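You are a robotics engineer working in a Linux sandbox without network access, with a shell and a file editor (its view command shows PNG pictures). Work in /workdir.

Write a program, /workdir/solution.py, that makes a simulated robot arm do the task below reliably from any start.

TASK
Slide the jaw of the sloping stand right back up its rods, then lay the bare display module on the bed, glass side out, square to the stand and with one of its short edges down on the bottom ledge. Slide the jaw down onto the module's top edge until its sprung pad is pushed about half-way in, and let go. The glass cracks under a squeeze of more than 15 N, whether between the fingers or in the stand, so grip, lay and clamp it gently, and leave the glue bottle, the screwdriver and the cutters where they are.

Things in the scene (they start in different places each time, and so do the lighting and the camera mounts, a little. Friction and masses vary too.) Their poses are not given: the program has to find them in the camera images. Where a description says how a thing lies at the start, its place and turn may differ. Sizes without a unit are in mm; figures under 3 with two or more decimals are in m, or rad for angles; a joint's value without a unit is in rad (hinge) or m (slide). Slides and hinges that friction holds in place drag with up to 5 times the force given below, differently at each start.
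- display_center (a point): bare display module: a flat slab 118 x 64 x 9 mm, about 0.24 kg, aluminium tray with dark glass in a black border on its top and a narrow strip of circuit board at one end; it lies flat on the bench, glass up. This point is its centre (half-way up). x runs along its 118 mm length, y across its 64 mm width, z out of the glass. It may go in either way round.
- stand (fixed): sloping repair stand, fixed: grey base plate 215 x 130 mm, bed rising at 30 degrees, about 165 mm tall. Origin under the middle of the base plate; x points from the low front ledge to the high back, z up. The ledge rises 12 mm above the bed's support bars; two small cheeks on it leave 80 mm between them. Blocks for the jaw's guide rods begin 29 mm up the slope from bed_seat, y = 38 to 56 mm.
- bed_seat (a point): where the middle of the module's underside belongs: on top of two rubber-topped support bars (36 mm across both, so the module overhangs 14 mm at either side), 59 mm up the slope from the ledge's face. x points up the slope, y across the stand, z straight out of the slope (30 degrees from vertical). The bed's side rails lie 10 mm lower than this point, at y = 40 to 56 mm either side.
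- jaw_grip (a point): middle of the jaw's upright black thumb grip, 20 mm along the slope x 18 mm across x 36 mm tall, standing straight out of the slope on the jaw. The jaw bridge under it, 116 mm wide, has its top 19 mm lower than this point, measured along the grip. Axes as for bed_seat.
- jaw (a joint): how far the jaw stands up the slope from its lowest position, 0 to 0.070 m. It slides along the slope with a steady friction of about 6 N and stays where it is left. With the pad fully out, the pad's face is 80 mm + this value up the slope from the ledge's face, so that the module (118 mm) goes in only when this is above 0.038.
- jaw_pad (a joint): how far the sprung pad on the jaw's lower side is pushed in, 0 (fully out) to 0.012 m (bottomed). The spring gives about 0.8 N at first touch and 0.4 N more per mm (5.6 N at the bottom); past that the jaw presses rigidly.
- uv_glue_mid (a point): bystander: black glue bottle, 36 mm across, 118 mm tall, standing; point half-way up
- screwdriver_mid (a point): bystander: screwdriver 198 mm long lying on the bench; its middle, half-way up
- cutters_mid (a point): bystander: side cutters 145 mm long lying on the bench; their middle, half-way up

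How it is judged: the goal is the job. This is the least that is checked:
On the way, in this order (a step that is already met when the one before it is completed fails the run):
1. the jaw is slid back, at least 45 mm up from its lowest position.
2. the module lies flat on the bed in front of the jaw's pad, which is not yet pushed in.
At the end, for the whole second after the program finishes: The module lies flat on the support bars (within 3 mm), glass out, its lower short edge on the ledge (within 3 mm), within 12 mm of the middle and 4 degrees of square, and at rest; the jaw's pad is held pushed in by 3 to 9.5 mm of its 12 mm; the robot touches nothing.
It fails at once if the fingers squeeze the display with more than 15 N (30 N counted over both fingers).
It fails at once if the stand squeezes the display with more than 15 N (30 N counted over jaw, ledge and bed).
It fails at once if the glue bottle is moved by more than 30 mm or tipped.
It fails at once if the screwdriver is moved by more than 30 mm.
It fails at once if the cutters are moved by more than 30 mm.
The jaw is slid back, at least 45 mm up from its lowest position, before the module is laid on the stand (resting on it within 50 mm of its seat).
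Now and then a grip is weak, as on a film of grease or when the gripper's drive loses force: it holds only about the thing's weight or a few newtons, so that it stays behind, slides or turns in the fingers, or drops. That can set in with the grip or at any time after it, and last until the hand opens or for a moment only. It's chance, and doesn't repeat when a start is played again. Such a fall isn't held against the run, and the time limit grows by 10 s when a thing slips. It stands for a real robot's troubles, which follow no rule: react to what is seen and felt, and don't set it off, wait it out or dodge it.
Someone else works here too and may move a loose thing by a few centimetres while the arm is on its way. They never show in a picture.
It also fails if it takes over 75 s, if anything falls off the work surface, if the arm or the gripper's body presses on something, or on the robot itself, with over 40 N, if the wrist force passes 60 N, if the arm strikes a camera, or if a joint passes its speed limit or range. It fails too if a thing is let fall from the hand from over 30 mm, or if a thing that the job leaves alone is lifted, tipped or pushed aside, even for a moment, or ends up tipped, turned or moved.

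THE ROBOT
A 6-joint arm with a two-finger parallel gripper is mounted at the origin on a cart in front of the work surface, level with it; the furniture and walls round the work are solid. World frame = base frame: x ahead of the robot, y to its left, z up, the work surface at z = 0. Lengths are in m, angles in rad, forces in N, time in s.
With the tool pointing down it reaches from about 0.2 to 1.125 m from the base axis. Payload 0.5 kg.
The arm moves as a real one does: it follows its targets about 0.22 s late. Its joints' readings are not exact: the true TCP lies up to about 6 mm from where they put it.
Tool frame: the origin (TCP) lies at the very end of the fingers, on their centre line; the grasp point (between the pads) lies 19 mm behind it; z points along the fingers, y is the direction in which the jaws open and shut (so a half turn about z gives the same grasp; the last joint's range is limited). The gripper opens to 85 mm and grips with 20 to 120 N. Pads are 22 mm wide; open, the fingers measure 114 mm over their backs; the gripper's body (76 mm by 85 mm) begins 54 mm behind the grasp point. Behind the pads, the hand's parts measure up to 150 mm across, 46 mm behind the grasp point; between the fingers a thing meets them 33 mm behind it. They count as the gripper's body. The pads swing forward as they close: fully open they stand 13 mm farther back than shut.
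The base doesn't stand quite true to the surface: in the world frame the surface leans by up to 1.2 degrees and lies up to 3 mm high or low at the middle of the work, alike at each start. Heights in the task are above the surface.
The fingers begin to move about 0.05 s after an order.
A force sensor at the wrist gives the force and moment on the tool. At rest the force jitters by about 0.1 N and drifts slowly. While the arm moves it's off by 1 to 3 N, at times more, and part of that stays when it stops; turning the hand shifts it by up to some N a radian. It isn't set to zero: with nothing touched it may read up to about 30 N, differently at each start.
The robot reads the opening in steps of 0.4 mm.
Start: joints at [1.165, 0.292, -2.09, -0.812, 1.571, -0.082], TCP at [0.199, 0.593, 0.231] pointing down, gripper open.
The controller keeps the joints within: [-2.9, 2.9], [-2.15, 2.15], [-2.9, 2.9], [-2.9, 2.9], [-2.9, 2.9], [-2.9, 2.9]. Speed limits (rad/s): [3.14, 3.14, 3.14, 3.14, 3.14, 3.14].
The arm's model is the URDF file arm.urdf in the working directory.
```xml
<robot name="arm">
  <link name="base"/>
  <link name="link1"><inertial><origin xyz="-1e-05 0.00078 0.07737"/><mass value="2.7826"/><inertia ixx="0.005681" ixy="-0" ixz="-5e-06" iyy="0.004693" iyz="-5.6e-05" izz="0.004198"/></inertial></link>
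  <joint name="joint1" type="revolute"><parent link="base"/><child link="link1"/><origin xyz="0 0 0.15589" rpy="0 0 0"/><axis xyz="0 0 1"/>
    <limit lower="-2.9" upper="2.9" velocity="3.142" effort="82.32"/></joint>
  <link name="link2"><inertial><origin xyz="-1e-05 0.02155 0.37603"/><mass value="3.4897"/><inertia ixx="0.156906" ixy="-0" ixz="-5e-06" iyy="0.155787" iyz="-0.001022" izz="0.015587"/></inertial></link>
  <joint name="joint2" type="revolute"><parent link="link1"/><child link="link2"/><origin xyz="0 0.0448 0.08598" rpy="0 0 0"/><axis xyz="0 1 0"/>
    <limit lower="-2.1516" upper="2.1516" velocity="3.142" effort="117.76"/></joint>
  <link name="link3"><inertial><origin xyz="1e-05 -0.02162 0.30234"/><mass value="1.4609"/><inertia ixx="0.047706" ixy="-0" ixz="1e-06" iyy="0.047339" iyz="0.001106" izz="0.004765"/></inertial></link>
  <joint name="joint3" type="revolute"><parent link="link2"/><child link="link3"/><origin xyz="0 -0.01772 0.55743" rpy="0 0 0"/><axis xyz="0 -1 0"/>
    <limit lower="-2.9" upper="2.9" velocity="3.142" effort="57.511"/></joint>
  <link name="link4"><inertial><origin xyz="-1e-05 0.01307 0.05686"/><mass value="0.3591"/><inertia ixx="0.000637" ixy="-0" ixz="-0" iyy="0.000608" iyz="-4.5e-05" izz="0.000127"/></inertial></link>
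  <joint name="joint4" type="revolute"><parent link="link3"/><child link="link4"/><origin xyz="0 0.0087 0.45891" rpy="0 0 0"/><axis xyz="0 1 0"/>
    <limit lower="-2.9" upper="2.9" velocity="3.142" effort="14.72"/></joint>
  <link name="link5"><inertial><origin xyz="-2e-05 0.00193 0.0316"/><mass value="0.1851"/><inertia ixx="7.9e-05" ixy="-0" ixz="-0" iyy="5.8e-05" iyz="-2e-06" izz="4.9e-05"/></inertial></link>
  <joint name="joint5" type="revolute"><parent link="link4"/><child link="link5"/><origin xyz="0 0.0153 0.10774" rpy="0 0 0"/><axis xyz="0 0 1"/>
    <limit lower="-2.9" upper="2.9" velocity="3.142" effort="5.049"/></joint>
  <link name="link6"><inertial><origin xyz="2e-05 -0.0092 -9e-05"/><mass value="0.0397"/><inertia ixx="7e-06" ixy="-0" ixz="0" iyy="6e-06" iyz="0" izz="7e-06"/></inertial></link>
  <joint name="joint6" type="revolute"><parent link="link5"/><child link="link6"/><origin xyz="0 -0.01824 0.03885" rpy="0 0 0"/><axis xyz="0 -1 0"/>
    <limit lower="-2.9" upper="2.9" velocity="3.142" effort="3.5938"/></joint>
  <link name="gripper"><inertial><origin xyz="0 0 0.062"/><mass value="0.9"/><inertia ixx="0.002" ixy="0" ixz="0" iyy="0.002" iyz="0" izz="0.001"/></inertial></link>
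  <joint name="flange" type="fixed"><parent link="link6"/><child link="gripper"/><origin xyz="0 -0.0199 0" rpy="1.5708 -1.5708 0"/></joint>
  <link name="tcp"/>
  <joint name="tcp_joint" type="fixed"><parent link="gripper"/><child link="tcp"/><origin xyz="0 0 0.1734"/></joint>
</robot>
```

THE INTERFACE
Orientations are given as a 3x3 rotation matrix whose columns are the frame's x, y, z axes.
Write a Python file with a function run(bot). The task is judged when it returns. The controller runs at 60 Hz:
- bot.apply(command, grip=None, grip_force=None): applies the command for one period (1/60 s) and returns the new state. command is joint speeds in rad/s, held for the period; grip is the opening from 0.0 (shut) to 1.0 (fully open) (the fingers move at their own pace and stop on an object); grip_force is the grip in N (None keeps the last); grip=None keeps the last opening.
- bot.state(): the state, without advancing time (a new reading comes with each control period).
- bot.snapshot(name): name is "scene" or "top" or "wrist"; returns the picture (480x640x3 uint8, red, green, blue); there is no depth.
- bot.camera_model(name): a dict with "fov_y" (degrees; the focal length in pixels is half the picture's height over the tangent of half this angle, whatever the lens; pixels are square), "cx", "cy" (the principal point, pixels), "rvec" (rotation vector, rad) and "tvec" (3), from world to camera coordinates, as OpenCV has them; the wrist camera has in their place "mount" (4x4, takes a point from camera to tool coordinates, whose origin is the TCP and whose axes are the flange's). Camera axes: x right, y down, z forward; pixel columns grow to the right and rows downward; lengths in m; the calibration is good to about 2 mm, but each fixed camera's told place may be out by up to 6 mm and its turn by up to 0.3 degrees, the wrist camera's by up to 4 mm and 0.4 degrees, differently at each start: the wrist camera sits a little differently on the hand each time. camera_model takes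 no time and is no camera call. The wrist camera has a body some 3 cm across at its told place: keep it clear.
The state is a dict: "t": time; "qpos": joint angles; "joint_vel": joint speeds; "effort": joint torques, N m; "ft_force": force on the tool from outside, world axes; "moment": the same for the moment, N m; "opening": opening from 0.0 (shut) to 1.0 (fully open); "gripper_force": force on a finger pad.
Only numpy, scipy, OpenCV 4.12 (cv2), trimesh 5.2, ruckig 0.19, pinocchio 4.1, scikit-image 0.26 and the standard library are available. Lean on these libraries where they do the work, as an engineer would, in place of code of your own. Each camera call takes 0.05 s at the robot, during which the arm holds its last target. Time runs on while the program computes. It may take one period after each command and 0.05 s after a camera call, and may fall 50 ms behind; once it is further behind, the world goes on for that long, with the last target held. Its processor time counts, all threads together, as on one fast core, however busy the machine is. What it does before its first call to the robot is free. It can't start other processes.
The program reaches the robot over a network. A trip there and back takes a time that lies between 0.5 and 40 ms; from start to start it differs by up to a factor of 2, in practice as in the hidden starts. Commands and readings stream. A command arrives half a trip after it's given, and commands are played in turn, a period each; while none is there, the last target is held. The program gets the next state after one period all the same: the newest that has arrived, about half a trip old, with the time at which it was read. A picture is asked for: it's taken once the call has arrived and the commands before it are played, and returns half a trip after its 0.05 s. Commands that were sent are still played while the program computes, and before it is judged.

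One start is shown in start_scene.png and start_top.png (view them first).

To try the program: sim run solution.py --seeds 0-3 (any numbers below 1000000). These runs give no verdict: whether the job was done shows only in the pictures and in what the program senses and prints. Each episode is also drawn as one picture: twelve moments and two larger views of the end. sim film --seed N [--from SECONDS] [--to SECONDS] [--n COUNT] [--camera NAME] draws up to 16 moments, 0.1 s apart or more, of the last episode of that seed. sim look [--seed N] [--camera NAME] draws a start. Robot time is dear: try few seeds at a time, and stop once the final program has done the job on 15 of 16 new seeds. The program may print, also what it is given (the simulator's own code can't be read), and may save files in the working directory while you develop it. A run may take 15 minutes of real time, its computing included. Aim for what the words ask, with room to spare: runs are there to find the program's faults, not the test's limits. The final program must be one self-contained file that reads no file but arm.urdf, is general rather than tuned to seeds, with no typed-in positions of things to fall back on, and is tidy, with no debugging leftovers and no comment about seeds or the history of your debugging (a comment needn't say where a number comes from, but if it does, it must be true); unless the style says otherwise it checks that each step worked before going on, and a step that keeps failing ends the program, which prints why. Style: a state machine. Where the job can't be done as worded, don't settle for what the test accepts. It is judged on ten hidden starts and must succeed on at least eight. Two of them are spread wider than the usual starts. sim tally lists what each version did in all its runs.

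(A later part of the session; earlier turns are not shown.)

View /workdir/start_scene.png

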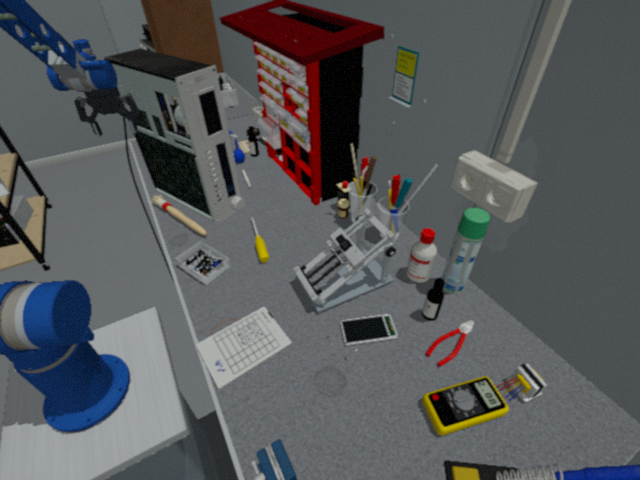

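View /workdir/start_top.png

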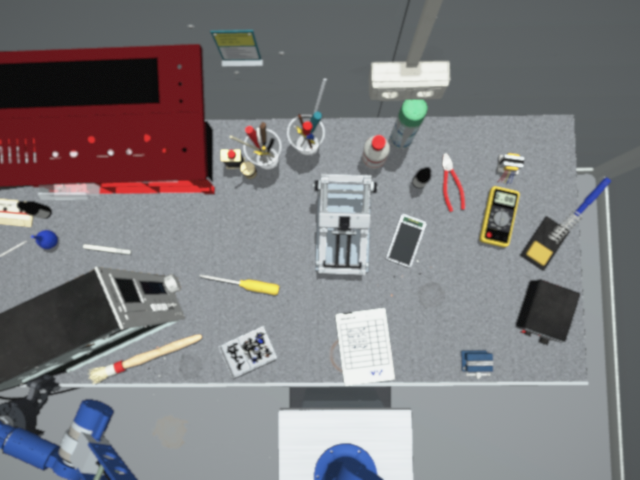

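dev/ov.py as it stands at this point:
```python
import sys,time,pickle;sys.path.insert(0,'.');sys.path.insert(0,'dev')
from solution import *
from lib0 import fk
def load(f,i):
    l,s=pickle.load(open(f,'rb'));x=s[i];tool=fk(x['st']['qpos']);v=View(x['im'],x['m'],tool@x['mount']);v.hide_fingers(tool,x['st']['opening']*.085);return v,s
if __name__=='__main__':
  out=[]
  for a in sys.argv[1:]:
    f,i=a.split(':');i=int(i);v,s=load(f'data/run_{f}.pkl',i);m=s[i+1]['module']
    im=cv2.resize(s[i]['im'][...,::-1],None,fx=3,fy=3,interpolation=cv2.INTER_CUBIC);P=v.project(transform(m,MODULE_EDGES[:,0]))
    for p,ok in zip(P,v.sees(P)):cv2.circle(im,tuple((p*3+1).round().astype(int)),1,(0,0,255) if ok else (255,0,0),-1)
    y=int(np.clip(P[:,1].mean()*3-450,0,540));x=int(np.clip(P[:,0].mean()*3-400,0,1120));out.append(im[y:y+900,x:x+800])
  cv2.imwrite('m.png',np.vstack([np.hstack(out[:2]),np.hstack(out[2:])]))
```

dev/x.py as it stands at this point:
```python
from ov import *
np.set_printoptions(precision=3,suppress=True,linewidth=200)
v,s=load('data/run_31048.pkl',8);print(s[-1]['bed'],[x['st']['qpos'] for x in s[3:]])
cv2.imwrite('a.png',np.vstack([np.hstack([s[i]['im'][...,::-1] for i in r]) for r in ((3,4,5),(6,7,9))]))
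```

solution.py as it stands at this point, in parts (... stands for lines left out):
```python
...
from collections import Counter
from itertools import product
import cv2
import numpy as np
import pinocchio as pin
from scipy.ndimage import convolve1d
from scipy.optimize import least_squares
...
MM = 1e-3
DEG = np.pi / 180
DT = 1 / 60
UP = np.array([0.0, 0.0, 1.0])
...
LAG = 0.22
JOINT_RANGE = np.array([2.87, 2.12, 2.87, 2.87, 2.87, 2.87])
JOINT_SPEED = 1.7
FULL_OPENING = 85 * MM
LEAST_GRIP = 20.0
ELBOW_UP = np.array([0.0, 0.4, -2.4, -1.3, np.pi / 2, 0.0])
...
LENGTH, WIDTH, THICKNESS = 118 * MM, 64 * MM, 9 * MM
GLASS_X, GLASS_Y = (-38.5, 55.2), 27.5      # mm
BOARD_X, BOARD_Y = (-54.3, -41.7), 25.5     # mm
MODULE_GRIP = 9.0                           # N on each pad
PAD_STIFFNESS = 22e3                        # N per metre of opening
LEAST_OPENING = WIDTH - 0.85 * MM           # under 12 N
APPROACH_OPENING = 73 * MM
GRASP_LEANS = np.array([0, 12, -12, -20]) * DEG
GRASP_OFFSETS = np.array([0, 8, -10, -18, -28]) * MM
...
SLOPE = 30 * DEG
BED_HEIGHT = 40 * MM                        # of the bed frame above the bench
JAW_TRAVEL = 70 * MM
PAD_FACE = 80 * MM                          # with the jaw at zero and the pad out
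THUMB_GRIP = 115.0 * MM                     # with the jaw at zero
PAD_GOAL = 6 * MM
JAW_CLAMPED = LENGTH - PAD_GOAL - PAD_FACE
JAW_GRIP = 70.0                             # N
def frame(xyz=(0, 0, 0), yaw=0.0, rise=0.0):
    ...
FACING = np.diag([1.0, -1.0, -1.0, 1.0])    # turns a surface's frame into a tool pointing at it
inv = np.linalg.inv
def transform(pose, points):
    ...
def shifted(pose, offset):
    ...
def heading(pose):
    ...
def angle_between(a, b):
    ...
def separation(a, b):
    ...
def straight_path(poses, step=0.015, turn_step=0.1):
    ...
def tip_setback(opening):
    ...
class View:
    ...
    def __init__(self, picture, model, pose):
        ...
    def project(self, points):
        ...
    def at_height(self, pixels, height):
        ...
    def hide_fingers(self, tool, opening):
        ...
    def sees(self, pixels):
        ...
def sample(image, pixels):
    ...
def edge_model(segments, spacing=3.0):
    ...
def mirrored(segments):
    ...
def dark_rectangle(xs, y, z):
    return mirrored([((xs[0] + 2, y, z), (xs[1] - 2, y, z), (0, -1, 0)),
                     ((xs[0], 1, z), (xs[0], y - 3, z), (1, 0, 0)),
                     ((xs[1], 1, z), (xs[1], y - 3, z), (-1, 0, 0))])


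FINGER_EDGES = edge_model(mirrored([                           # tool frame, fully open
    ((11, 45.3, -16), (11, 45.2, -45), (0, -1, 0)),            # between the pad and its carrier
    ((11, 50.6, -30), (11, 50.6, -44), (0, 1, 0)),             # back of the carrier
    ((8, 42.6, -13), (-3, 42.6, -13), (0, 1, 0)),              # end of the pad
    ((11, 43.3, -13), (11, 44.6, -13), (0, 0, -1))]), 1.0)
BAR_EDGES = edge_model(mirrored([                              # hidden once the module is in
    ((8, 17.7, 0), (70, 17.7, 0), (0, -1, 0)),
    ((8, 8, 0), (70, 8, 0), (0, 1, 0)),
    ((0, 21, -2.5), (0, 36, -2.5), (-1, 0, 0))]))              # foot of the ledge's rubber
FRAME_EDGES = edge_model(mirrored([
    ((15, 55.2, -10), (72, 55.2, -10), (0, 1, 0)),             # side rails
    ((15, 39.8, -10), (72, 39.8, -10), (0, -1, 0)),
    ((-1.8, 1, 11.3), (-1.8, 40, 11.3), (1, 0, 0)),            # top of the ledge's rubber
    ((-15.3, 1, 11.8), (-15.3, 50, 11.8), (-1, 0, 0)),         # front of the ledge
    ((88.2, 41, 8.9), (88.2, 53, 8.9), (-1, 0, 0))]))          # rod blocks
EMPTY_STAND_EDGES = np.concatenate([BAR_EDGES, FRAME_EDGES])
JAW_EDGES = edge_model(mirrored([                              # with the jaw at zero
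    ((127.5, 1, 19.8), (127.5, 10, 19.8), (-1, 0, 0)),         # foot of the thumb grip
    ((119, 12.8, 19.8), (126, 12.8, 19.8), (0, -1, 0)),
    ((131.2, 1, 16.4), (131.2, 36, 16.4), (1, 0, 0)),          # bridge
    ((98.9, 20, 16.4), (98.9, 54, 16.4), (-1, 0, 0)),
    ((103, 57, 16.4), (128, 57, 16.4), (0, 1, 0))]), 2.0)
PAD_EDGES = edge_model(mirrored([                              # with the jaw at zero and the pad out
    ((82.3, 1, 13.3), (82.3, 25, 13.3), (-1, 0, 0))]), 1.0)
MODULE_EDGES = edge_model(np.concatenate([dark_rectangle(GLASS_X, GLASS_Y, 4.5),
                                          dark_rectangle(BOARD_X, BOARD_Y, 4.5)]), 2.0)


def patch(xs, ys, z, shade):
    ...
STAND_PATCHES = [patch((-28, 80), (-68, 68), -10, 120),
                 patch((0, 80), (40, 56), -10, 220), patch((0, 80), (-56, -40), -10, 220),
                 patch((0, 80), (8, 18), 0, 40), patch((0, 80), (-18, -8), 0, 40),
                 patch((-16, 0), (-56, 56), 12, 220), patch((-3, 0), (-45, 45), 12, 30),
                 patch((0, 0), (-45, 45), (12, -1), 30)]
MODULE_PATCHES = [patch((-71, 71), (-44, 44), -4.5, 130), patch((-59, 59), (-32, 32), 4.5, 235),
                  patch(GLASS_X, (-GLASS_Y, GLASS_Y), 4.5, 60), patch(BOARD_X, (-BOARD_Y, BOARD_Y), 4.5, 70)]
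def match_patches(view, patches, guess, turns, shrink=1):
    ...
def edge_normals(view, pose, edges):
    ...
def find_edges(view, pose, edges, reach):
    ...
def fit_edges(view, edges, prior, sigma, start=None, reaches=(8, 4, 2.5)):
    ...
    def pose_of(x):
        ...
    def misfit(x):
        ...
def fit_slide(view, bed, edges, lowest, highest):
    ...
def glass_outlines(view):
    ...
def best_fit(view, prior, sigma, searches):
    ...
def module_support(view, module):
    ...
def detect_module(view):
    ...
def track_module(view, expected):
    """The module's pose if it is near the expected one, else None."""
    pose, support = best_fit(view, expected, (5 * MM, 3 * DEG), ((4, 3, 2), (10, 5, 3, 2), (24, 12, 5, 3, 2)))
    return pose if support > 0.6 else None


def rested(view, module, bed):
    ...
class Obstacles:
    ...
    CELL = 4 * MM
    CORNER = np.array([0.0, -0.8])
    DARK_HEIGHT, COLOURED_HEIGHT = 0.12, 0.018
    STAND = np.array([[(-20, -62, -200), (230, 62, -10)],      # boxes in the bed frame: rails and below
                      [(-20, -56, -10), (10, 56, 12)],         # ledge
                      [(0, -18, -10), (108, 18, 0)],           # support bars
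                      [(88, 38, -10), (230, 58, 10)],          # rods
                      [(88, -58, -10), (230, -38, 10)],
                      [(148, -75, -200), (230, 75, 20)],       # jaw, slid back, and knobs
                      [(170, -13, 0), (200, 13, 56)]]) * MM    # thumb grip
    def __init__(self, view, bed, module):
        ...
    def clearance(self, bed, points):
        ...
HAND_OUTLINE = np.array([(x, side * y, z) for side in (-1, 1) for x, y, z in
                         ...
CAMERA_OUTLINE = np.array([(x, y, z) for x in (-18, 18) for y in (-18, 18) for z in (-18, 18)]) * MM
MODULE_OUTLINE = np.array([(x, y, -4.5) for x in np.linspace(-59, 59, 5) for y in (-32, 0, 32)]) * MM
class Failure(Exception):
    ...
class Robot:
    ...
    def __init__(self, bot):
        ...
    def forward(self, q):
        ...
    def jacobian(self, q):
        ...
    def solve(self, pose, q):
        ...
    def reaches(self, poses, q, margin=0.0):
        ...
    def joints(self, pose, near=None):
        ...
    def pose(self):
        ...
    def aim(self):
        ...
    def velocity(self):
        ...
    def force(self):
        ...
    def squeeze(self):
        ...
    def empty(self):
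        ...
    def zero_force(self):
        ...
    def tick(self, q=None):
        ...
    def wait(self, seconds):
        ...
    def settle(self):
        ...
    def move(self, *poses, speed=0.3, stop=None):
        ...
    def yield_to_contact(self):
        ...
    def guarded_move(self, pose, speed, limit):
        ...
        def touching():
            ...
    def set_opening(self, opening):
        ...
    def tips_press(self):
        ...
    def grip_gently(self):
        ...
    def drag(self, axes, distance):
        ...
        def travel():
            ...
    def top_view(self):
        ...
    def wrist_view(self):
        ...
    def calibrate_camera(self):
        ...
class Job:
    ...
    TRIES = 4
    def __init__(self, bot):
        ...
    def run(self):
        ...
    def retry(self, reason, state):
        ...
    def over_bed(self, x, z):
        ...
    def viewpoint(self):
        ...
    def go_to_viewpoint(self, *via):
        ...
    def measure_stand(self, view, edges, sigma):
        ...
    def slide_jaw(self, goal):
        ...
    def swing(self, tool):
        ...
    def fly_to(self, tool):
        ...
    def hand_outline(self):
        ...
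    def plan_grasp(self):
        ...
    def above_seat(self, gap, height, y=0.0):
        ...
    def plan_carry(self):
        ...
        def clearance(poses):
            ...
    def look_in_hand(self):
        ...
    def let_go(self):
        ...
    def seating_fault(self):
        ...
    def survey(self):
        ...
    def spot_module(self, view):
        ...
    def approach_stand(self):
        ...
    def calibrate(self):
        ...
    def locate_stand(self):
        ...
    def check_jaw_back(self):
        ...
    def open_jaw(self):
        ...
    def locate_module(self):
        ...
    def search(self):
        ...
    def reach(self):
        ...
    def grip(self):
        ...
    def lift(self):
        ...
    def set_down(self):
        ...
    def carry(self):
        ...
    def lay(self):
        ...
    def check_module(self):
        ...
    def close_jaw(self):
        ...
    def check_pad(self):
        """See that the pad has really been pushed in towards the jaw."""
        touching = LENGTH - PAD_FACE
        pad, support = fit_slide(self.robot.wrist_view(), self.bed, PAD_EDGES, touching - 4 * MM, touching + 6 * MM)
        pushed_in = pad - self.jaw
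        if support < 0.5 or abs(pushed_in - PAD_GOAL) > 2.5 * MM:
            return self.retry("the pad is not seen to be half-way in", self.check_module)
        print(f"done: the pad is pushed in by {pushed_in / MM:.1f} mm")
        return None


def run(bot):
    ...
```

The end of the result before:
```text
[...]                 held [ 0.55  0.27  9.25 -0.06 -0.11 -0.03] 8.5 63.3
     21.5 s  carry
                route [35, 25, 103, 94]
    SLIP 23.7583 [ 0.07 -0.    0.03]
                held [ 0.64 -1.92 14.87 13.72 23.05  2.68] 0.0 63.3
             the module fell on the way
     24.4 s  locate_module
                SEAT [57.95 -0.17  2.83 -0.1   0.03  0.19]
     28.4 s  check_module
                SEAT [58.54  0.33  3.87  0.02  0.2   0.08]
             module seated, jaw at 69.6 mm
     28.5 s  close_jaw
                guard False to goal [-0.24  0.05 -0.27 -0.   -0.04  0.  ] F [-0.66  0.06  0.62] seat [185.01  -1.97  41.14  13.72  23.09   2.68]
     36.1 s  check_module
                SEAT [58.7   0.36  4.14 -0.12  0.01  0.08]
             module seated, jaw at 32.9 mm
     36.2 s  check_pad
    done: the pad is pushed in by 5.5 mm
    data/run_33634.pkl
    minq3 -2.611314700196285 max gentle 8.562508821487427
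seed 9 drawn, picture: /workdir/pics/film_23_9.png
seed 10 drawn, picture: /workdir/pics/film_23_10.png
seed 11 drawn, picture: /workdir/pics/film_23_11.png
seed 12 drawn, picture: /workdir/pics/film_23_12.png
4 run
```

```bash
cd /workdir; cat > dev/x.py <<'E'
from ov import *
out=[]
for f in (48004,49506):
    v,s=load(f'data/run_{f}.pkl',-1);b=s[-1]['bed'];print(fit_slide(v,b,PAD_EDGES,.034,.044))
    im=cv2.resize(s[-1]['im'][...,::-1],None,fx=5,fy=5,interpolation=cv2.INTER_CUBIC);P=v.project(transform(b@frame((.038,0,0)),PAD_EDGES[:,0]))
    for p in P[::3]:cv2.circle(im,tuple((p*5+2).round().astype(int)),1,(0,0,255),-1)
    x,y=(P.mean(0)*5).astype(int);out.append(im[y-300:y+200,x-450:x+450])
cv2.imwrite('m.png',np.hstack(out))
E
python dev/x.py
```

View /workdir/m.png

```text
(np.float64(0.034), np.float64(1.0))
(np.float64(0.037600000000000106), np.float64(1.0))
```

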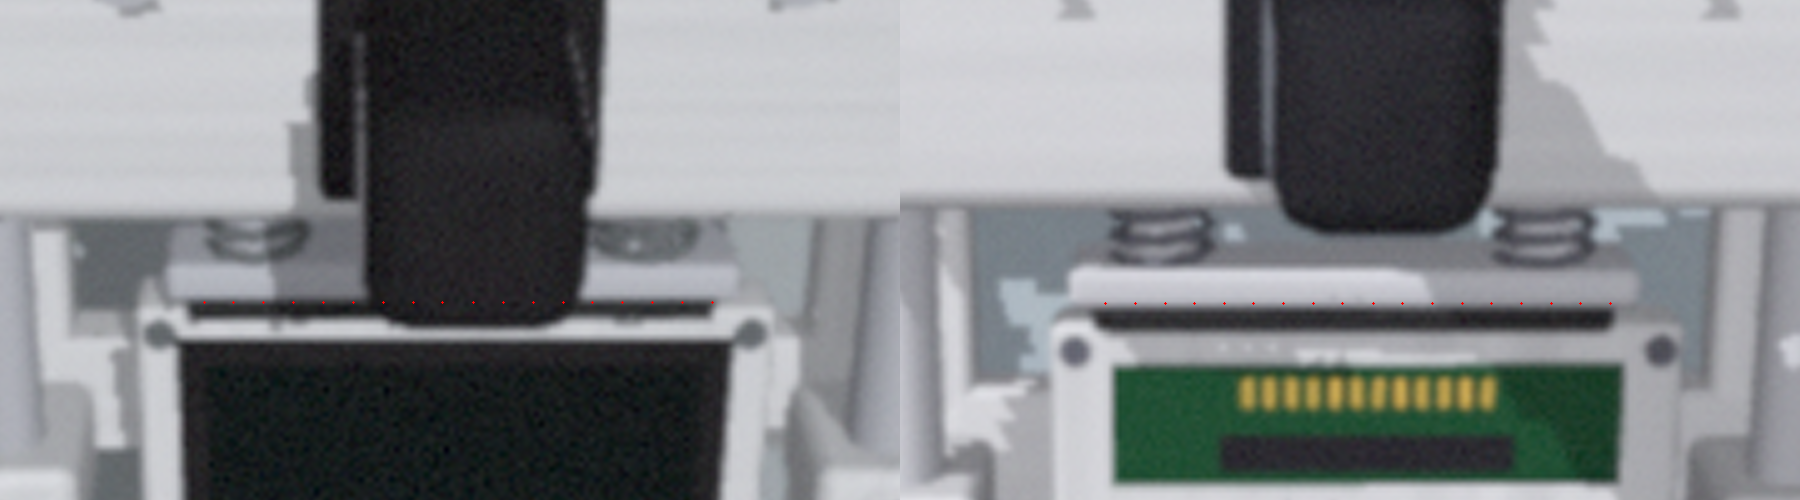

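```bash
cd /workdir; cat dev/ed.py - > dev/e7.py <<'E'
R("((82.3, 1, 13.3), (82.3, 25, 13.3)","((82.3, 14, 13.3), (82.3, 25, 13.3)")
R("touching - 4 * MM, touching + 6 * MM","touching - 2 * MM, touching + 6 * MM")
R("support > 0.6 else None","support > 0.7 else None")
save()
E
python dev/e7.py; python dev/kin.py 0 & python dev/kin.py -0.03 >k2; wait; cat k2; rm k2; sed -n '1,60p;395,1100p' solution.py; awk 'length>120{print FILENAME": "FNR}' solution.py
```

```text
Counter({(0, 0): 116, (0, -10): 7, (0, -18): 2, (-20, 6): 2, (-12, -1): 2, (12, 1): 1})
Counter({(4, np.float64(0.04)): 118, (1, 0): 11, (3, np.float64(0.14)): 1})
[1.165 0.965 2.862 2.635 1.807 2.504]
106 approach [ 0.35  -0.012] the arm cannot reach [ 0.381 -0.009  0.185]
Counter({(0, 0): 107, (0, -10): 7, (-12, -1): 5, (0, 8): 3, (-12, 7): 2, (-20, 6): 2, (0, -18): 1, (12, 1): 1, (-20, -2): 1})
Counter({(4, np.float64(0.04)): 122, (1, 0): 6, (3, np.float64(0.14)): 1})
[1.165 1.001 2.858 2.726 1.818 2.504]
"""Clamp a bare display module in the sloping repair stand.

Frames (4x4 matrices, metres):
  bed     origin on top of the support bars at the ledge's face, x up the slope, z out of it
  module  origin at its centre, x away from the circuit board, z out of the glass
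  tool    the TCP; the wrist camera sits on its +x side

The top camera gives rough places. The wrist camera, calibrated against the
fingers it sees, gives exact ones by fitting edge models. The gripper's least
force would crack the glass, so the module is gripped by position, a fraction
of a millimetre at a time, while the pad force is watched.
"""
from collections import Counter
from itertools import product

import cv2
import numpy as np
import pinocchio as pin
from scipy.ndimage import convolve1d
from scipy.optimize import least_squares

cv2.setNumThreads(1)

MM = 1e-3
DEG = np.pi / 180
DT = 1 / 60
UP = np.array([0.0, 0.0, 1.0])

# Robot
LAG = 0.22
JOINT_RANGE = np.array([2.87, 2.12, 2.87, 2.87, 2.87, 2.87])
JOINT_SPEED = 1.7
FULL_OPENING = 85 * MM
LEAST_GRIP = 20.0
ELBOW_UP = np.array([0.0, 0.4, -2.4, -1.3, np.pi / 2, 0.0])

# Module
LENGTH, WIDTH, THICKNESS = 118 * MM, 64 * MM, 9 * MM
GLASS_X, GLASS_Y = (-38.5, 55.2), 27.5      # mm
BOARD_X, BOARD_Y = (-54.3, -41.7), 25.5     # mm
MODULE_GRIP = 9.0                           # N on each pad
PAD_STIFFNESS = 22e3                        # N per metre of opening
LEAST_OPENING = WIDTH - 0.85 * MM           # under 12 N
APPROACH_OPENING = 73 * MM
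GRASP_LEANS = np.array([0, 12, -12, -20]) * DEG
GRASP_OFFSETS = np.array([0, 8, -10, -18, -28]) * MM

# Stand
SLOPE = 30 * DEG
BED_HEIGHT = 40 * MM                        # of the bed frame above the bench
JAW_TRAVEL = 70 * MM
PAD_FACE = 80 * MM                          # with the jaw at zero and the pad out
THUMB_GRIP = 115.0 * MM                     # with the jaw at zero
PAD_GOAL = 6 * MM
JAW_CLAMPED = LENGTH - PAD_GOAL - PAD_FACE
JAW_GRIP = 70.0                             # N


# ---------------------------------------------------------------- geometry

            colour = sample(view.picture, pixels)
            grey = colour.mean(axis=-1)
            if height == self.DARK_HEIGHT:
                mask = (grey < 0.55 * np.median(grey[np.linalg.norm(in_module, axis=-1) < 0.15])).astype(np.uint8)
                mask = cv2.morphologyEx(mask, cv2.MORPH_OPEN, np.ones((3, 3), np.uint8))
            else:
                mask = np.ptp(colour, axis=-1) > 0.6 * grey + 10
            mask = (mask & ~on_stand & ~on_module).astype(np.uint8)
            outside, inside = (cv2.distanceTransform(part, cv2.DIST_L2, 5) for part in (1 - mask, mask))
            self.maps.append((height, (outside - inside) * self.CELL))

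    def clearance(self, bed, points):
        """The least distance of `points` from the stand, the dark things and the coloured things."""
        in_bed = transform(inv(bed), points)[:, None]
        from_stand = np.maximum(np.maximum(self.STAND[:, 0] - in_bed, in_bed - self.STAND[:, 1]), 0)
        # The top camera misplaces the other things as it does the stand.
        error = transform(self.rough_bed, STAND_PATCHES[0][0]) - transform(bed, STAND_PATCHES[0][0])
        cells = np.round((points[:, :2] + error.mean(axis=0)[:2] - self.CORNER) / self.CELL).astype(int)
        i, j = np.clip(cells, 0, np.array(self.maps[0][1].shape) - 1).T
        from_things = [np.maximum(distance[i, j], points[:, 2] - height).min() for height, distance in self.maps]
        return np.array([np.linalg.norm(from_stand, axis=-1).min(), *from_things])


HAND_OUTLINE = np.array([(x, side * y, z) for side in (-1, 1) for x, y, z in
                         ((11, 45, -8), (0, 50, -20), (-11, 45, -8), (15, 72, -65), (0, 72, -65),
                          (-15, 72, -65), (38, 42, -73), (-38, 42, -73))]) * MM
CAMERA_OUTLINE = np.array([(x, y, z) for x in (-18, 18) for y in (-18, 18) for z in (-18, 18)]) * MM
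MODULE_OUTLINE = np.array([(x, y, -4.5) for x in np.linspace(-59, 59, 5) for y in (-32, 0, 32)]) * MM


# ---------------------------------------------------------------- robot

class Failure(Exception):
    """The job cannot go on."""


class Robot:
    """Motion, gripping and picture taking."""

    def __init__(self, bot):
        self.model = pin.buildModelFromUrdf("arm.urdf")
        self.data = self.model.createData()
        self.tcp = self.model.getFrameId("tcp")
        self.bot = bot
        self.state = bot.state()
        self.target = np.array(self.state["qpos"])   # where the joints will come to rest
        self.rest_errors = []
        self.opening = FULL_OPENING
        self.grip_force = LEAST_GRIP
        self.tare = np.array(self.state["ft_force"])
        self.forces = [self.tare] * 6
        self.mount = np.array(bot.camera_model("wrist")["mount"])

    def forward(self, q):
        pin.framesForwardKinematics(self.model, self.data, q)
        return self.data.oMf[self.tcp].homogeneous

    def jacobian(self, q):
        return pin.computeFrameJacobian(self.model, self.data, q, self.tcp, pin.LOCAL_WORLD_ALIGNED)

    def solve(self, pose, q):
        """Joint angles near q for a tool pose; None if it is out of reach."""
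        for _ in range(60):
            now = self.forward(q)
            error = np.r_[pose[:3, 3] - now[:3, 3], pin.log3(pose[:3, :3] @ now[:3, :3].T)]
            if np.abs(error).max() < 1e-6:
                return q if (np.abs(q) < JOINT_RANGE).all() else None
            step = np.linalg.lstsq(self.jacobian(q), error, rcond=1e-4)[0]
            q = q + step * min(1.0, 0.3 / np.abs(step).max())
        return None

    def reaches(self, poses, q, margin=0.0):
        """Whether the arm can go from q through `poses`, staying `margin` off its joints' limits."""
        for pose in poses:
            q = self.solve(pose, q)
            if q is None or (np.abs(q) > JOINT_RANGE - margin).any():
                return False
        return True

    def joints(self, pose, near=None):
        q = self.solve(pose, self.target if near is None else near)
        if q is None:
            raise Failure(f"the arm cannot reach {pose[:3, 3].round(3)}")
        return q

    @property
    def pose(self):
        return self.forward(np.array(self.state["qpos"]))

    @property
    def aim(self):
        return self.forward(self.target)

    @property
    def velocity(self):
        return self.jacobian(np.array(self.state["qpos"])) @ self.state["joint_vel"]

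    @property
    def force(self):
        return np.mean(self.forces[-3:], axis=0) - self.tare

    @property
    def squeeze(self):
        return self.state["gripper_force"]

    @property
    def empty(self):
        return self.squeeze < 0.3

    def zero_force(self):
        self.tare = np.mean(self.forces, axis=0)

    def tick(self, q=None):
        speed = np.zeros(6) if q is None else (q - self.target) / DT
        speed = speed / max(1.0, np.abs(speed).max() / (1.4 * JOINT_SPEED))
        self.state = self.bot.apply(speed, grip=self.opening / FULL_OPENING, grip_force=self.grip_force)
        self.target = self.target + speed * DT
        self.forces = self.forces[1:] + [np.array(self.state["ft_force"])]

    def wait(self, seconds):
        for _ in range(round(seconds / DT)):
            self.tick()

    def settle(self):
        """Wait, in free air, for the arm to catch up, and take up its usual error into the target."""
        self.wait(0.2)
        for _ in range(60):
            velocity = self.velocity
            if np.linalg.norm(velocity[:3]) < 4 * MM and np.linalg.norm(velocity[3:]) < 0.015:
                break
            self.tick()
        self.rest_errors.append(self.state["qpos"] + 0.15 * np.array(self.state["joint_vel"]) - self.target)
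        usual = np.median(self.rest_errors, axis=0)
        self.target = self.target + usual
        self.rest_errors = [error - usual for error in self.rest_errors]

    def move(self, *poses, speed=0.3, stop=None):
        """Go through `poses` on straight legs with rounded corners; False if stop() cut it short."""
        path = straight_path([self.aim, *poses])
        knots, times = [self.target], [0.0]
        for before, pose in zip(path, path[1:]):
            knots.append(self.joints(pose, knots[-1]))
            times.append(times[-1] + max(separation(before, pose)[0] / speed,
                                         np.abs(knots[-1] - knots[-2]).max() / JOINT_SPEED, 1e-6))
        half = 6 if speed < 0.1 else 13
        window = np.hanning(2 * half + 1)
        clock = np.arange(-half * DT, times[-1] + half * DT, DT)
        samples = np.array([np.interp(clock, times, joint) for joint in np.array(knots).T]).T
        for q in convolve1d(samples, window / window.sum(), axis=0, mode="nearest"):
            if stop is not None and stop():
                return False
            self.tick(q)
        return True

    def yield_to_contact(self):
        """Bring the target back to where the hand is, so that it stops pressing."""
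        here = np.array(self.state["qpos"])
        for q in np.linspace(self.target, here, 4)[1:]:
            self.tick(q)

    def guarded_move(self, pose, speed, limit):
        """Go to `pose`; True if cut short by `limit` newtons on the hand or by losing what it holds."""
        self.zero_force()
        holding = not self.empty

        def touching():
            return np.linalg.norm(self.force) > limit or (holding and self.empty)

        if self.move(pose, speed=speed, stop=touching):
            for _ in range(round(1.5 * LAG / DT)):
                if touching():
                    break
                self.tick()
            else:
                return False
        self.yield_to_contact()
        self.wait(0.25)
        return True

    def set_opening(self, opening):
        self.opening = opening
        for _ in range(60):
            self.tick()
            if abs(self.state["opening"] * FULL_OPENING - opening) < 1.5 * MM:
                break

    def tips_press(self):
        """The tips swing forward as they close; a pad reads the push on its tip as half as much grip."""
        return -self.force @ self.pose[:3, 2] > 2.0 + 1.1 * self.squeeze

    def grip_gently(self):
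        """Close on the module to MODULE_GRIP by position; False if the pads don't feel it."""
        self.grip_force = LEAST_GRIP
        self.zero_force()
        while self.opening > WIDTH and self.squeeze < 2.0:
            self.opening -= np.clip(5 * (self.opening - WIDTH), 4 * MM, 40 * MM) * DT
            self.tick()
        for _ in range(20):
            self.wait(0.15)
            if self.tips_press():
                return False
            missing = MODULE_GRIP - self.squeeze
            # The floor keeps the glass safe should a drive that has lost force recover.
            if abs(missing) < 1.0 or (missing > 0 and self.opening <= LEAST_OPENING):
                break
            self.opening = max(self.opening - 0.8 * missing / PAD_STIFFNESS, LEAST_OPENING)
        return self.squeeze > MODULE_GRIP / 2

    def drag(self, axes, distance):
        """Drag the gripped jaw along the x of `axes`, giving way across it so that nothing jams."""
        sense = np.sign(distance)
        start, aim = self.pose[:3, 3], self.aim
        speed, stalled = 0.0, 0

        def travel():
            return sense * (self.pose[:3, 3] - start) @ axes[:, 0]

        for _ in range(round(8 / DT)):
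            force, gone = self.force @ axes, travel()
            pace = sense * self.velocity[:3] @ axes[:, 0]
            left = abs(distance) - gone - LAG * pace
            stalled = stalled + 1 if gone > 2 * MM and pace < 1 * MM else 0
            lost = self.state["opening"] * FULL_OPENING < 12 * MM
            if left < 0.2 * MM or stalled > 12 or lost or np.linalg.norm(force) > 48:
                break
            stuck = gone < 0.5 * MM
            wanted = np.clip(3.5 * left, 6 * MM, 18 * MM if stuck else 40 * MM)
            wanted *= np.clip((28 - np.linalg.norm(force[1:])) / 16, 0.2, 1.0)
            speed = min(wanted, speed + 0.1 * DT)
            # Until the jaw gives, the springy arm would turn a plain pull into a push on the slope.
            lead = sense * speed * np.array([1.0, 0.0, 0.2 * stuck])
            aim = shifted(aim, axes @ (lead + force * (0, 0.4 * MM, 0.22 * MM)) * DT)
            self.tick(self.joints(aim))
        for _ in range(round(LAG / DT)):
            if travel() >= abs(distance):
                break
            self.tick()
        self.yield_to_contact()
        self.wait(0.2)

    def top_view(self):
        model = self.bot.camera_model("top")
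        to_camera = pin.SE3(pin.exp3(np.array(model["rvec"])), np.array(model["tvec"])).homogeneous
        return View(self.bot.snapshot("top"), model, inv(to_camera))

    def wrist_view(self):
        before = np.array(self.state["qpos"])
        picture = self.bot.snapshot("wrist")
        self.tick()
        tool = self.forward((before + self.state["qpos"]) / 2)
        view = View(picture, self.bot.camera_model("wrist"), tool @ self.mount)
        view.hide_fingers(tool, self.state["opening"] * FULL_OPENING)
        return view

    def calibrate_camera(self):
        """Correct the wrist camera's place on the hand from where it sees the open fingers."""
        view = View(self.bot.snapshot("wrist"), self.bot.camera_model("wrist"), self.mount)
        fits = [fit_edges(view, FINGER_EDGES, frame((0, y, 0)), (5 * MM, 0.2 * DEG), reaches=(14, 8, 4, 2.5))
                for y in (0, -3 * MM, 3 * MM)]
        fingers, support = max(fits, key=lambda fit: fit[1])
        if support < 0.6 or np.linalg.norm(fingers[:3, 3]) > 9 * MM:
            return False
        pads = np.array([0, 0, -15 * MM])       # the fit fixes their place well, but not their turn
        self.mount = shifted(self.mount, pads - transform(fingers, pads))
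        return True


# ---------------------------------------------------------------- the job

class Job:
    """The state machine: each state is a method that returns the next state, or None when done."""

    TRIES = 4

    def __init__(self, bot):
        self.robot = Robot(bot)
        self.setbacks = Counter()
        self.bed = self.module = self.obstacles = None
        self.jaw = 0.0
        self.lean = 0.0             # of the hand, from square to the slope
        self.tip_gap = 1.5 * MM     # of the finger tips above the module's underside
        self.held = None            # the module's pose in the tool frame
< truncated lines 350-415 >
...UP * max(0.0, min(tool[2, 3], 0.2) - here[2, 3]))
        middle = frame((risen[:3, 3] + tool[:3, 3]) / 2, heading(self.bed) + (self.swing(here) + self.swing(tool)) / 2)
        self.robot.move(risen, middle @ FACING, tool)

    def hand_outline(self):
        return np.concatenate([HAND_OUTLINE, CAMERA_OUTLINE + self.robot.mount[:3, 3]])

    def plan_grasp(self):
        """The tool's pose in the module's frame: across its middle, the tips just above its underside."""
        options = []
        # Leaning the hand, or gripping off centre, keeps the camera and the linkage off a neighbour.
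        for turn, lean, offset in product((0.0, np.pi), GRASP_LEANS, GRASP_OFFSETS):
            height = self.tip_gap - THICKNESS / 2 + 10 * MM * abs(np.sin(lean))
            grasp = frame(yaw=turn) @ frame((offset, 0, height), rise=lean) @ FACING @ frame((0, 0, tip_setback(WIDTH)))
            tool = self.module @ grasp
            swing = abs(self.swing(tool))
            room = self.obstacles.clearance(self.bed, transform(tool, self.hand_outline()))
            crowding = np.maximum(12 * MM - room, 0).sum() / (2 * MM)
            if swing < 2.5:
                options.append((crowding + swing + 8 * abs(lean) + 120 * abs(offset), grasp))
        for _, grasp in sorted(options, key=lambda option: option[0]):
            tool = self.module @ grasp
            laid = self.bed @ frame((LENGTH / 2, 0, 0.02), np.pi * (grasp[0, 0] < 0)) @ grasp
            if self.robot.reaches(straight_path([laid, tool], 0.1, 0.6), ELBOW_UP, margin=0.08):
                return grasp
        raise Failure("the module lies where the hand cannot take it")

    def above_seat(self, gap, height, y=0.0):
        """The tool pose that holds the module square over the bed, `gap` off the ledge."""
        turn = 0.0 if self.held[0, 0] > 0 else np.pi
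        return self.bed @ frame((LENGTH / 2 + gap, y, THICKNESS / 2 + height), turn) @ inv(self.held)

    def plan_carry(self):
        """The lowest clear way to above the bed, so that a slip is only a short fall."""
        start, hover = self.robot.aim, self.above_seat(6 * MM, 0.028)
        outline = np.concatenate([self.hand_outline(), transform(self.held, MODULE_OUTLINE)])

        def clearance(poses):
            points = np.concatenate([transform(pose, outline) for pose in poses])
            return self.obstacles.clearance(self.bed, points)

        level = frame(self.bed[:3, 3] * (1, 1, 0), heading(self.bed))
        side = np.sign((inv(level) @ start)[1, 3])
        turn = 0.0 if self.held[0, 0] > 0 else np.pi
        beside = self.bed @ frame((0.06, side * 0.11, 0.045), rise=-SLOPE / 2) @ frame(yaw=turn) @ inv(self.held)
        routes = [[hover]]
        for height in (0.035, 0.07, 0.14, 0.2):
            risen = shifted(start, UP * max(0.0, height - start[2, 3]))
            if height < 0.1:
                routes += [[risen, level @ frame((x, side * 0.15, height), turn) @ inv(self.held), beside, hover]
                           for x in (0.0, -0.04)]
            else:
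                routes.append([risen, shifted(hover, UP * (height - hover[2, 3])), hover])
        needed = np.clip(clearance([start]) - 3 * MM, (2 * MM, -1, -1), 10 * MM)
        for route in routes:
            path = straight_path([start, *route])
            if (clearance(path) >= needed).all() and self.robot.reaches(path, self.robot.target):
                return route
        return routes[-1]

    def look_in_hand(self):
        """Update the module's pose in the hand; returns how far it has slid and turned, or None."""
        view = self.robot.wrist_view()
        tool = view.pose @ inv(self.robot.mount)
        module = track_module(view, tool @ self.held)
        if module is None:
            return None
        self.module, before, self.held = module, self.held, inv(tool) @ module
        return separation(before, self.held)

    def let_go(self):
        """Open the fingers and draw them straight back."""
        robot = self.robot
        robot.set_opening(APPROACH_OPENING)
        robot.move(robot.aim @ frame((0, 0, -0.03)), speed=0.15)

    def seating_fault(self):
        """What is wrong with the way the module lies on the bed, or None."""
        seat = inv(self.bed) @ self.module
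        x, y, z = seat[:3, 3]
        if abs(z - THICKNESS / 2) > 2.5 * MM or angle_between(seat[:3, 2], UP) > 3.5 * DEG:
            return "the module is not flat on the bed"
        if abs(x - LENGTH / 2) > 2.2 * MM:
            return "the module is not on the ledge"
        if abs(y) > 7 * MM or abs(seat[1, 0]) > np.sin(2.5 * DEG):
            return "the module is not square in the middle of the bed"
        return None

    # -- states

    def survey(self):
        """Find the stand, the module and the obstacles roughly, from above."""
        view = self.robot.top_view()
        guess = frame(view.at_height(view.centre, BED_HEIGHT), rise=SLOPE)
        self.bed, score = match_patches(view, STAND_PATCHES, guess, np.arange(-60, 61, 4) * DEG)
        if score < 0.45:
            return self.retry("the stand is not in the top camera's picture", self.survey)
        if not self.spot_module(view):
            return self.retry("the module is not in the top camera's picture", self.survey)
        self.obstacles = Obstacles(view, self.bed, self.module)
        if not self.robot.reaches([self.viewpoint()], ELBOW_UP, margin=0.1):
            self.lean = -10 * DEG   # spares the elbow when the stand is near the base
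        return self.approach_stand

    def spot_module(self, view):
        guess = frame(view.at_height(view.centre, THICKNESS / 2))
        module, score = match_patches(view, MODULE_PATCHES, guess, np.arange(0, 360, 8) * DEG)
        if score > 0.55:
            self.module = module
        return score > 0.55

    def approach_stand(self):
        """Draw in towards the base, clear of the tall things on the bench, and swing round."""
        here = self.robot.pose
        bearings = np.linspace(np.arctan2(here[1, 3], here[0, 3]), np.arctan2(self.bed[1, 3], self.bed[0, 3]), 4)
        arc = [frame((0.37 * np.cos(b), 0.37 * np.sin(b), 0.32), b) @ FACING for b in bearings[:-1]]
        overview = self.bed @ frame((0.07, 0, 0), rise=-SLOPE / 2) @ frame((0, 0, 0.16)) @ FACING
        self.robot.move(*arc, overview, speed=0.5)
        self.robot.settle()
        return self.calibrate

    def calibrate(self):
        if not self.robot.calibrate_camera():
            self.robot.move(shifted(self.robot.aim, 0.02 * UP))
            self.robot.settle()
            return self.retry("the wrist camera cannot make out the fingers", self.calibrate)
        return self.locate_stand

    def locate_stand(self):
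        view = self.robot.wrist_view()
        rough, score = match_patches(view, STAND_PATCHES, self.bed, np.arange(-6, 7, 2) * DEG, shrink=2)
        self.bed, support = fit_edges(view, EMPTY_STAND_EDGES, rough, (10 * MM, 1.5 * DEG))
        if score < 0.4 or support < 0.5:
            self.bed = rough
            self.go_to_viewpoint()
            return self.retry("the wrist camera cannot make out the stand", self.locate_stand)
        self.go_to_viewpoint()
        return self.check_jaw_back

    def check_jaw_back(self):
        edges = EMPTY_STAND_EDGES if self.held is None else FRAME_EDGES
        if not self.measure_stand(self.robot.wrist_view(), edges, (3 * MM, 1 * DEG)):
            return self.retry("the wrist camera cannot make out the jaw", self.check_jaw_back)
        print(f"         jaw at {self.jaw / MM:.1f} mm")
        if self.jaw > JAW_TRAVEL - 3 * MM:
            return self.locate_module
        return self.open_jaw

    def open_jaw(self):
        self.setbacks["slides back"] += 1
        if self.setbacks["slides back"] > self.TRIES:
            raise Failure("the jaw will not slide right back")
        self.slide_jaw(JAW_TRAVEL + 1.5 * MM)    # up to its stop
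        return self.check_jaw_back

    def locate_module(self):
        """Look straight down on the place where the module was last seen."""
        robot = self.robot
        place = self.module[:3, 3]
        self.module = frame((*place[:2], min(place[2], 0.07)), heading(self.module))
        tool = self.module @ self.plan_grasp()
        robot.opening = FULL_OPENING
        self.fly_to(frame(self.module[:3, 3] + 0.15 * UP, heading(tool)) @ FACING)
        robot.settle()
        view = robot.wrist_view()
        module = detect_module(view)
        if module is None:
            return self.retry("the module is not where it was last seen", self.search)
        self.module = rested(view, module, self.bed)
        if self.seating_fault() is None:
            self.go_to_viewpoint()
            return self.check_module
        return self.reach

    def search(self):
        """Look over the stand and the bench from higher up, then with the top camera."""
        robot = self.robot
        robot.move(shifted(robot.aim, UP * (0.3 - robot.aim[2, 3])))
        robot.settle()
        module = detect_module(robot.wrist_view())
        if module is not None:
            self.module = module
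            return self.locate_module
        self.fly_to(frame((0.33, 0.16, 0.32)) @ FACING)     # out of the top camera's way
        robot.settle()
        if not self.spot_module(robot.top_view()):
            self.module = self.bed @ frame((LENGTH / 2, 0, 0))
        self.fly_to(frame((*self.module[:2, 3], 0.3)) @ FACING)
        return self.locate_module

    def reach(self):
        """Put the open fingers round the module, looking again on the way down."""
        robot = self.robot
        grasp = self.plan_grasp()
        robot.opening = APPROACH_OPENING
        if abs(self.swing(self.module @ grasp) - self.swing(robot.aim)) > 0.3:
            self.fly_to(shifted(self.module @ grasp, 0.15 * UP))
        robot.move(*(self.module @ frame((0, 0, z)) @ grasp for z in (0.12, 0.028)), speed=0.2)
        robot.settle()
        view = robot.wrist_view()
        module = track_module(view, self.module)
        if module is None:
            return self.retry("the module has moved", self.locate_module)
        self.module = rested(view, module, self.bed)
        robot.move(self.module @ frame((0, 0, 0.014)) @ grasp, speed=0.06)
        if robot.guarded_move(self.module @ grasp, speed=0.025, limit=6):
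            if separation(robot.pose, self.module @ grasp)[0] > 4 * MM:
                self.let_go()
                return self.retry("the fingers met something on the way down", self.locate_module)
        robot.settle()
        self.held = inv(robot.pose) @ self.module
        change = self.look_in_hand()
        if change is None or change[0] > 3 * MM or change[1] > 4 * DEG:
            self.let_go()
            return self.retry("the module has moved", self.locate_module)
        return self.grip

    def grip(self):
        robot = self.robot
        if not robot.grip_gently():
            if robot.tips_press():
                self.tip_gap += 1.2 * MM
            self.let_go()
            return self.retry("the fingers did not get a hold", self.locate_module)
        self.picked_at = robot.pose
        self.held[1, 3] = 0.0       # the fingers centre it
        print(f"         gripping with {robot.squeeze:.1f} N")
        return self.lift

    def lift(self):
        robot = self.robot
        self.look_in_hand()
        robot.move(shifted(robot.aim, 0.022 * self.module[:3, 2]), speed=0.06)
        robot.settle()
        change = self.look_in_hand()
        if change is None or change[0] > 2 * MM or change[1] > 4 * DEG or robot.squeeze < MODULE_GRIP / 2:
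            return self.retry("the module slipped as it was lifted", self.set_down)
        return self.carry

    def set_down(self):
        """Give up a poor hold at the place where it was taken."""
        if not self.robot.empty:
            self.robot.guarded_move(self.picked_at, speed=0.025, limit=5)
        self.let_go()
        return self.locate_module

    def carry(self):
        robot = self.robot
        arrived = robot.move(*self.plan_carry(), speed=0.2, stop=lambda: robot.empty)
        self.module = robot.pose @ self.held
        robot.settle()
        change = self.look_in_hand()
        if robot.empty and (change is None or change[0] > 6 * MM):
            return self.retry("the module fell on the way", self.locate_module)
        return self.lay if arrived else self.retry("the grip weakened on the way", self.carry)

    def lay(self):
        """Lower the module to just above the bars, feel for the ledge, then for the bars, and let go."""
        robot = self.robot
        if not robot.empty and not robot.guarded_move(self.above_seat(4 * MM, 4 * MM), speed=0.035, limit=7):
            robot.settle()
            robot.guarded_move(self.above_seat(-3 * MM, 1 * MM), speed=0.008, limit=2.0)
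            if not robot.empty:
                robot.guarded_move(shifted(robot.aim, -7 * MM * self.bed[:3, 2]), speed=0.006, limit=3.5)
        self.module = robot.pose @ self.held
        self.let_go()
        self.go_to_viewpoint()
        return self.check_module

    def check_module(self):
        view = self.robot.wrist_view()
        if not self.measure_stand(view, FRAME_EDGES, (1 * MM, 0.3 * DEG)):
            return self.retry("the wrist camera cannot make out the stand", self.locate_module)
        sightings = [rested(view, module, self.bed)
                     for module in (track_module(view, self.module), detect_module(view)) if module is not None]
        if not sightings:
            return self.retry("the module is not on the bed", self.locate_module)
        self.module = max(sightings, key=lambda module: module_support(view, module))
        fault = self.seating_fault()
        if fault is not None:
            return self.retry(fault, self.reach if self.jaw > JAW_TRAVEL - 10 * MM else self.open_jaw)
        print(f"         module seated, jaw at {self.jaw / MM:.1f} mm")
        return self.check_pad if abs(self.jaw - JAW_CLAMPED) < 1.6 * MM else self.close_jaw

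    def close_jaw(self):
        self.setbacks["slides down"] += 1
        if self.setbacks["slides down"] > self.TRIES:
            raise Failure("the jaw will not stop with its pad half-way in")
        self.slide_jaw(JAW_CLAMPED)
        return self.check_module

    def check_pad(self):
        """See that the pad has really been pushed in towards the jaw."""
        touching = LENGTH - PAD_FACE
        pad, support = fit_slide(self.robot.wrist_view(), self.bed, PAD_EDGES, touching - 2 * MM, touching + 6 * MM)
        pushed_in = pad - self.jaw
        if support < 0.5 or abs(pushed_in - PAD_GOAL) > 2.5 * MM:
            return self.retry("the pad is not seen to be half-way in", self.check_module)
        print(f"done: the pad is pushed in by {pushed_in / MM:.1f} mm")
        return None


def run(bot):
    try:
        Job(bot).run()
    except Failure as failure:
        print(f"stopped: {failure}")
```

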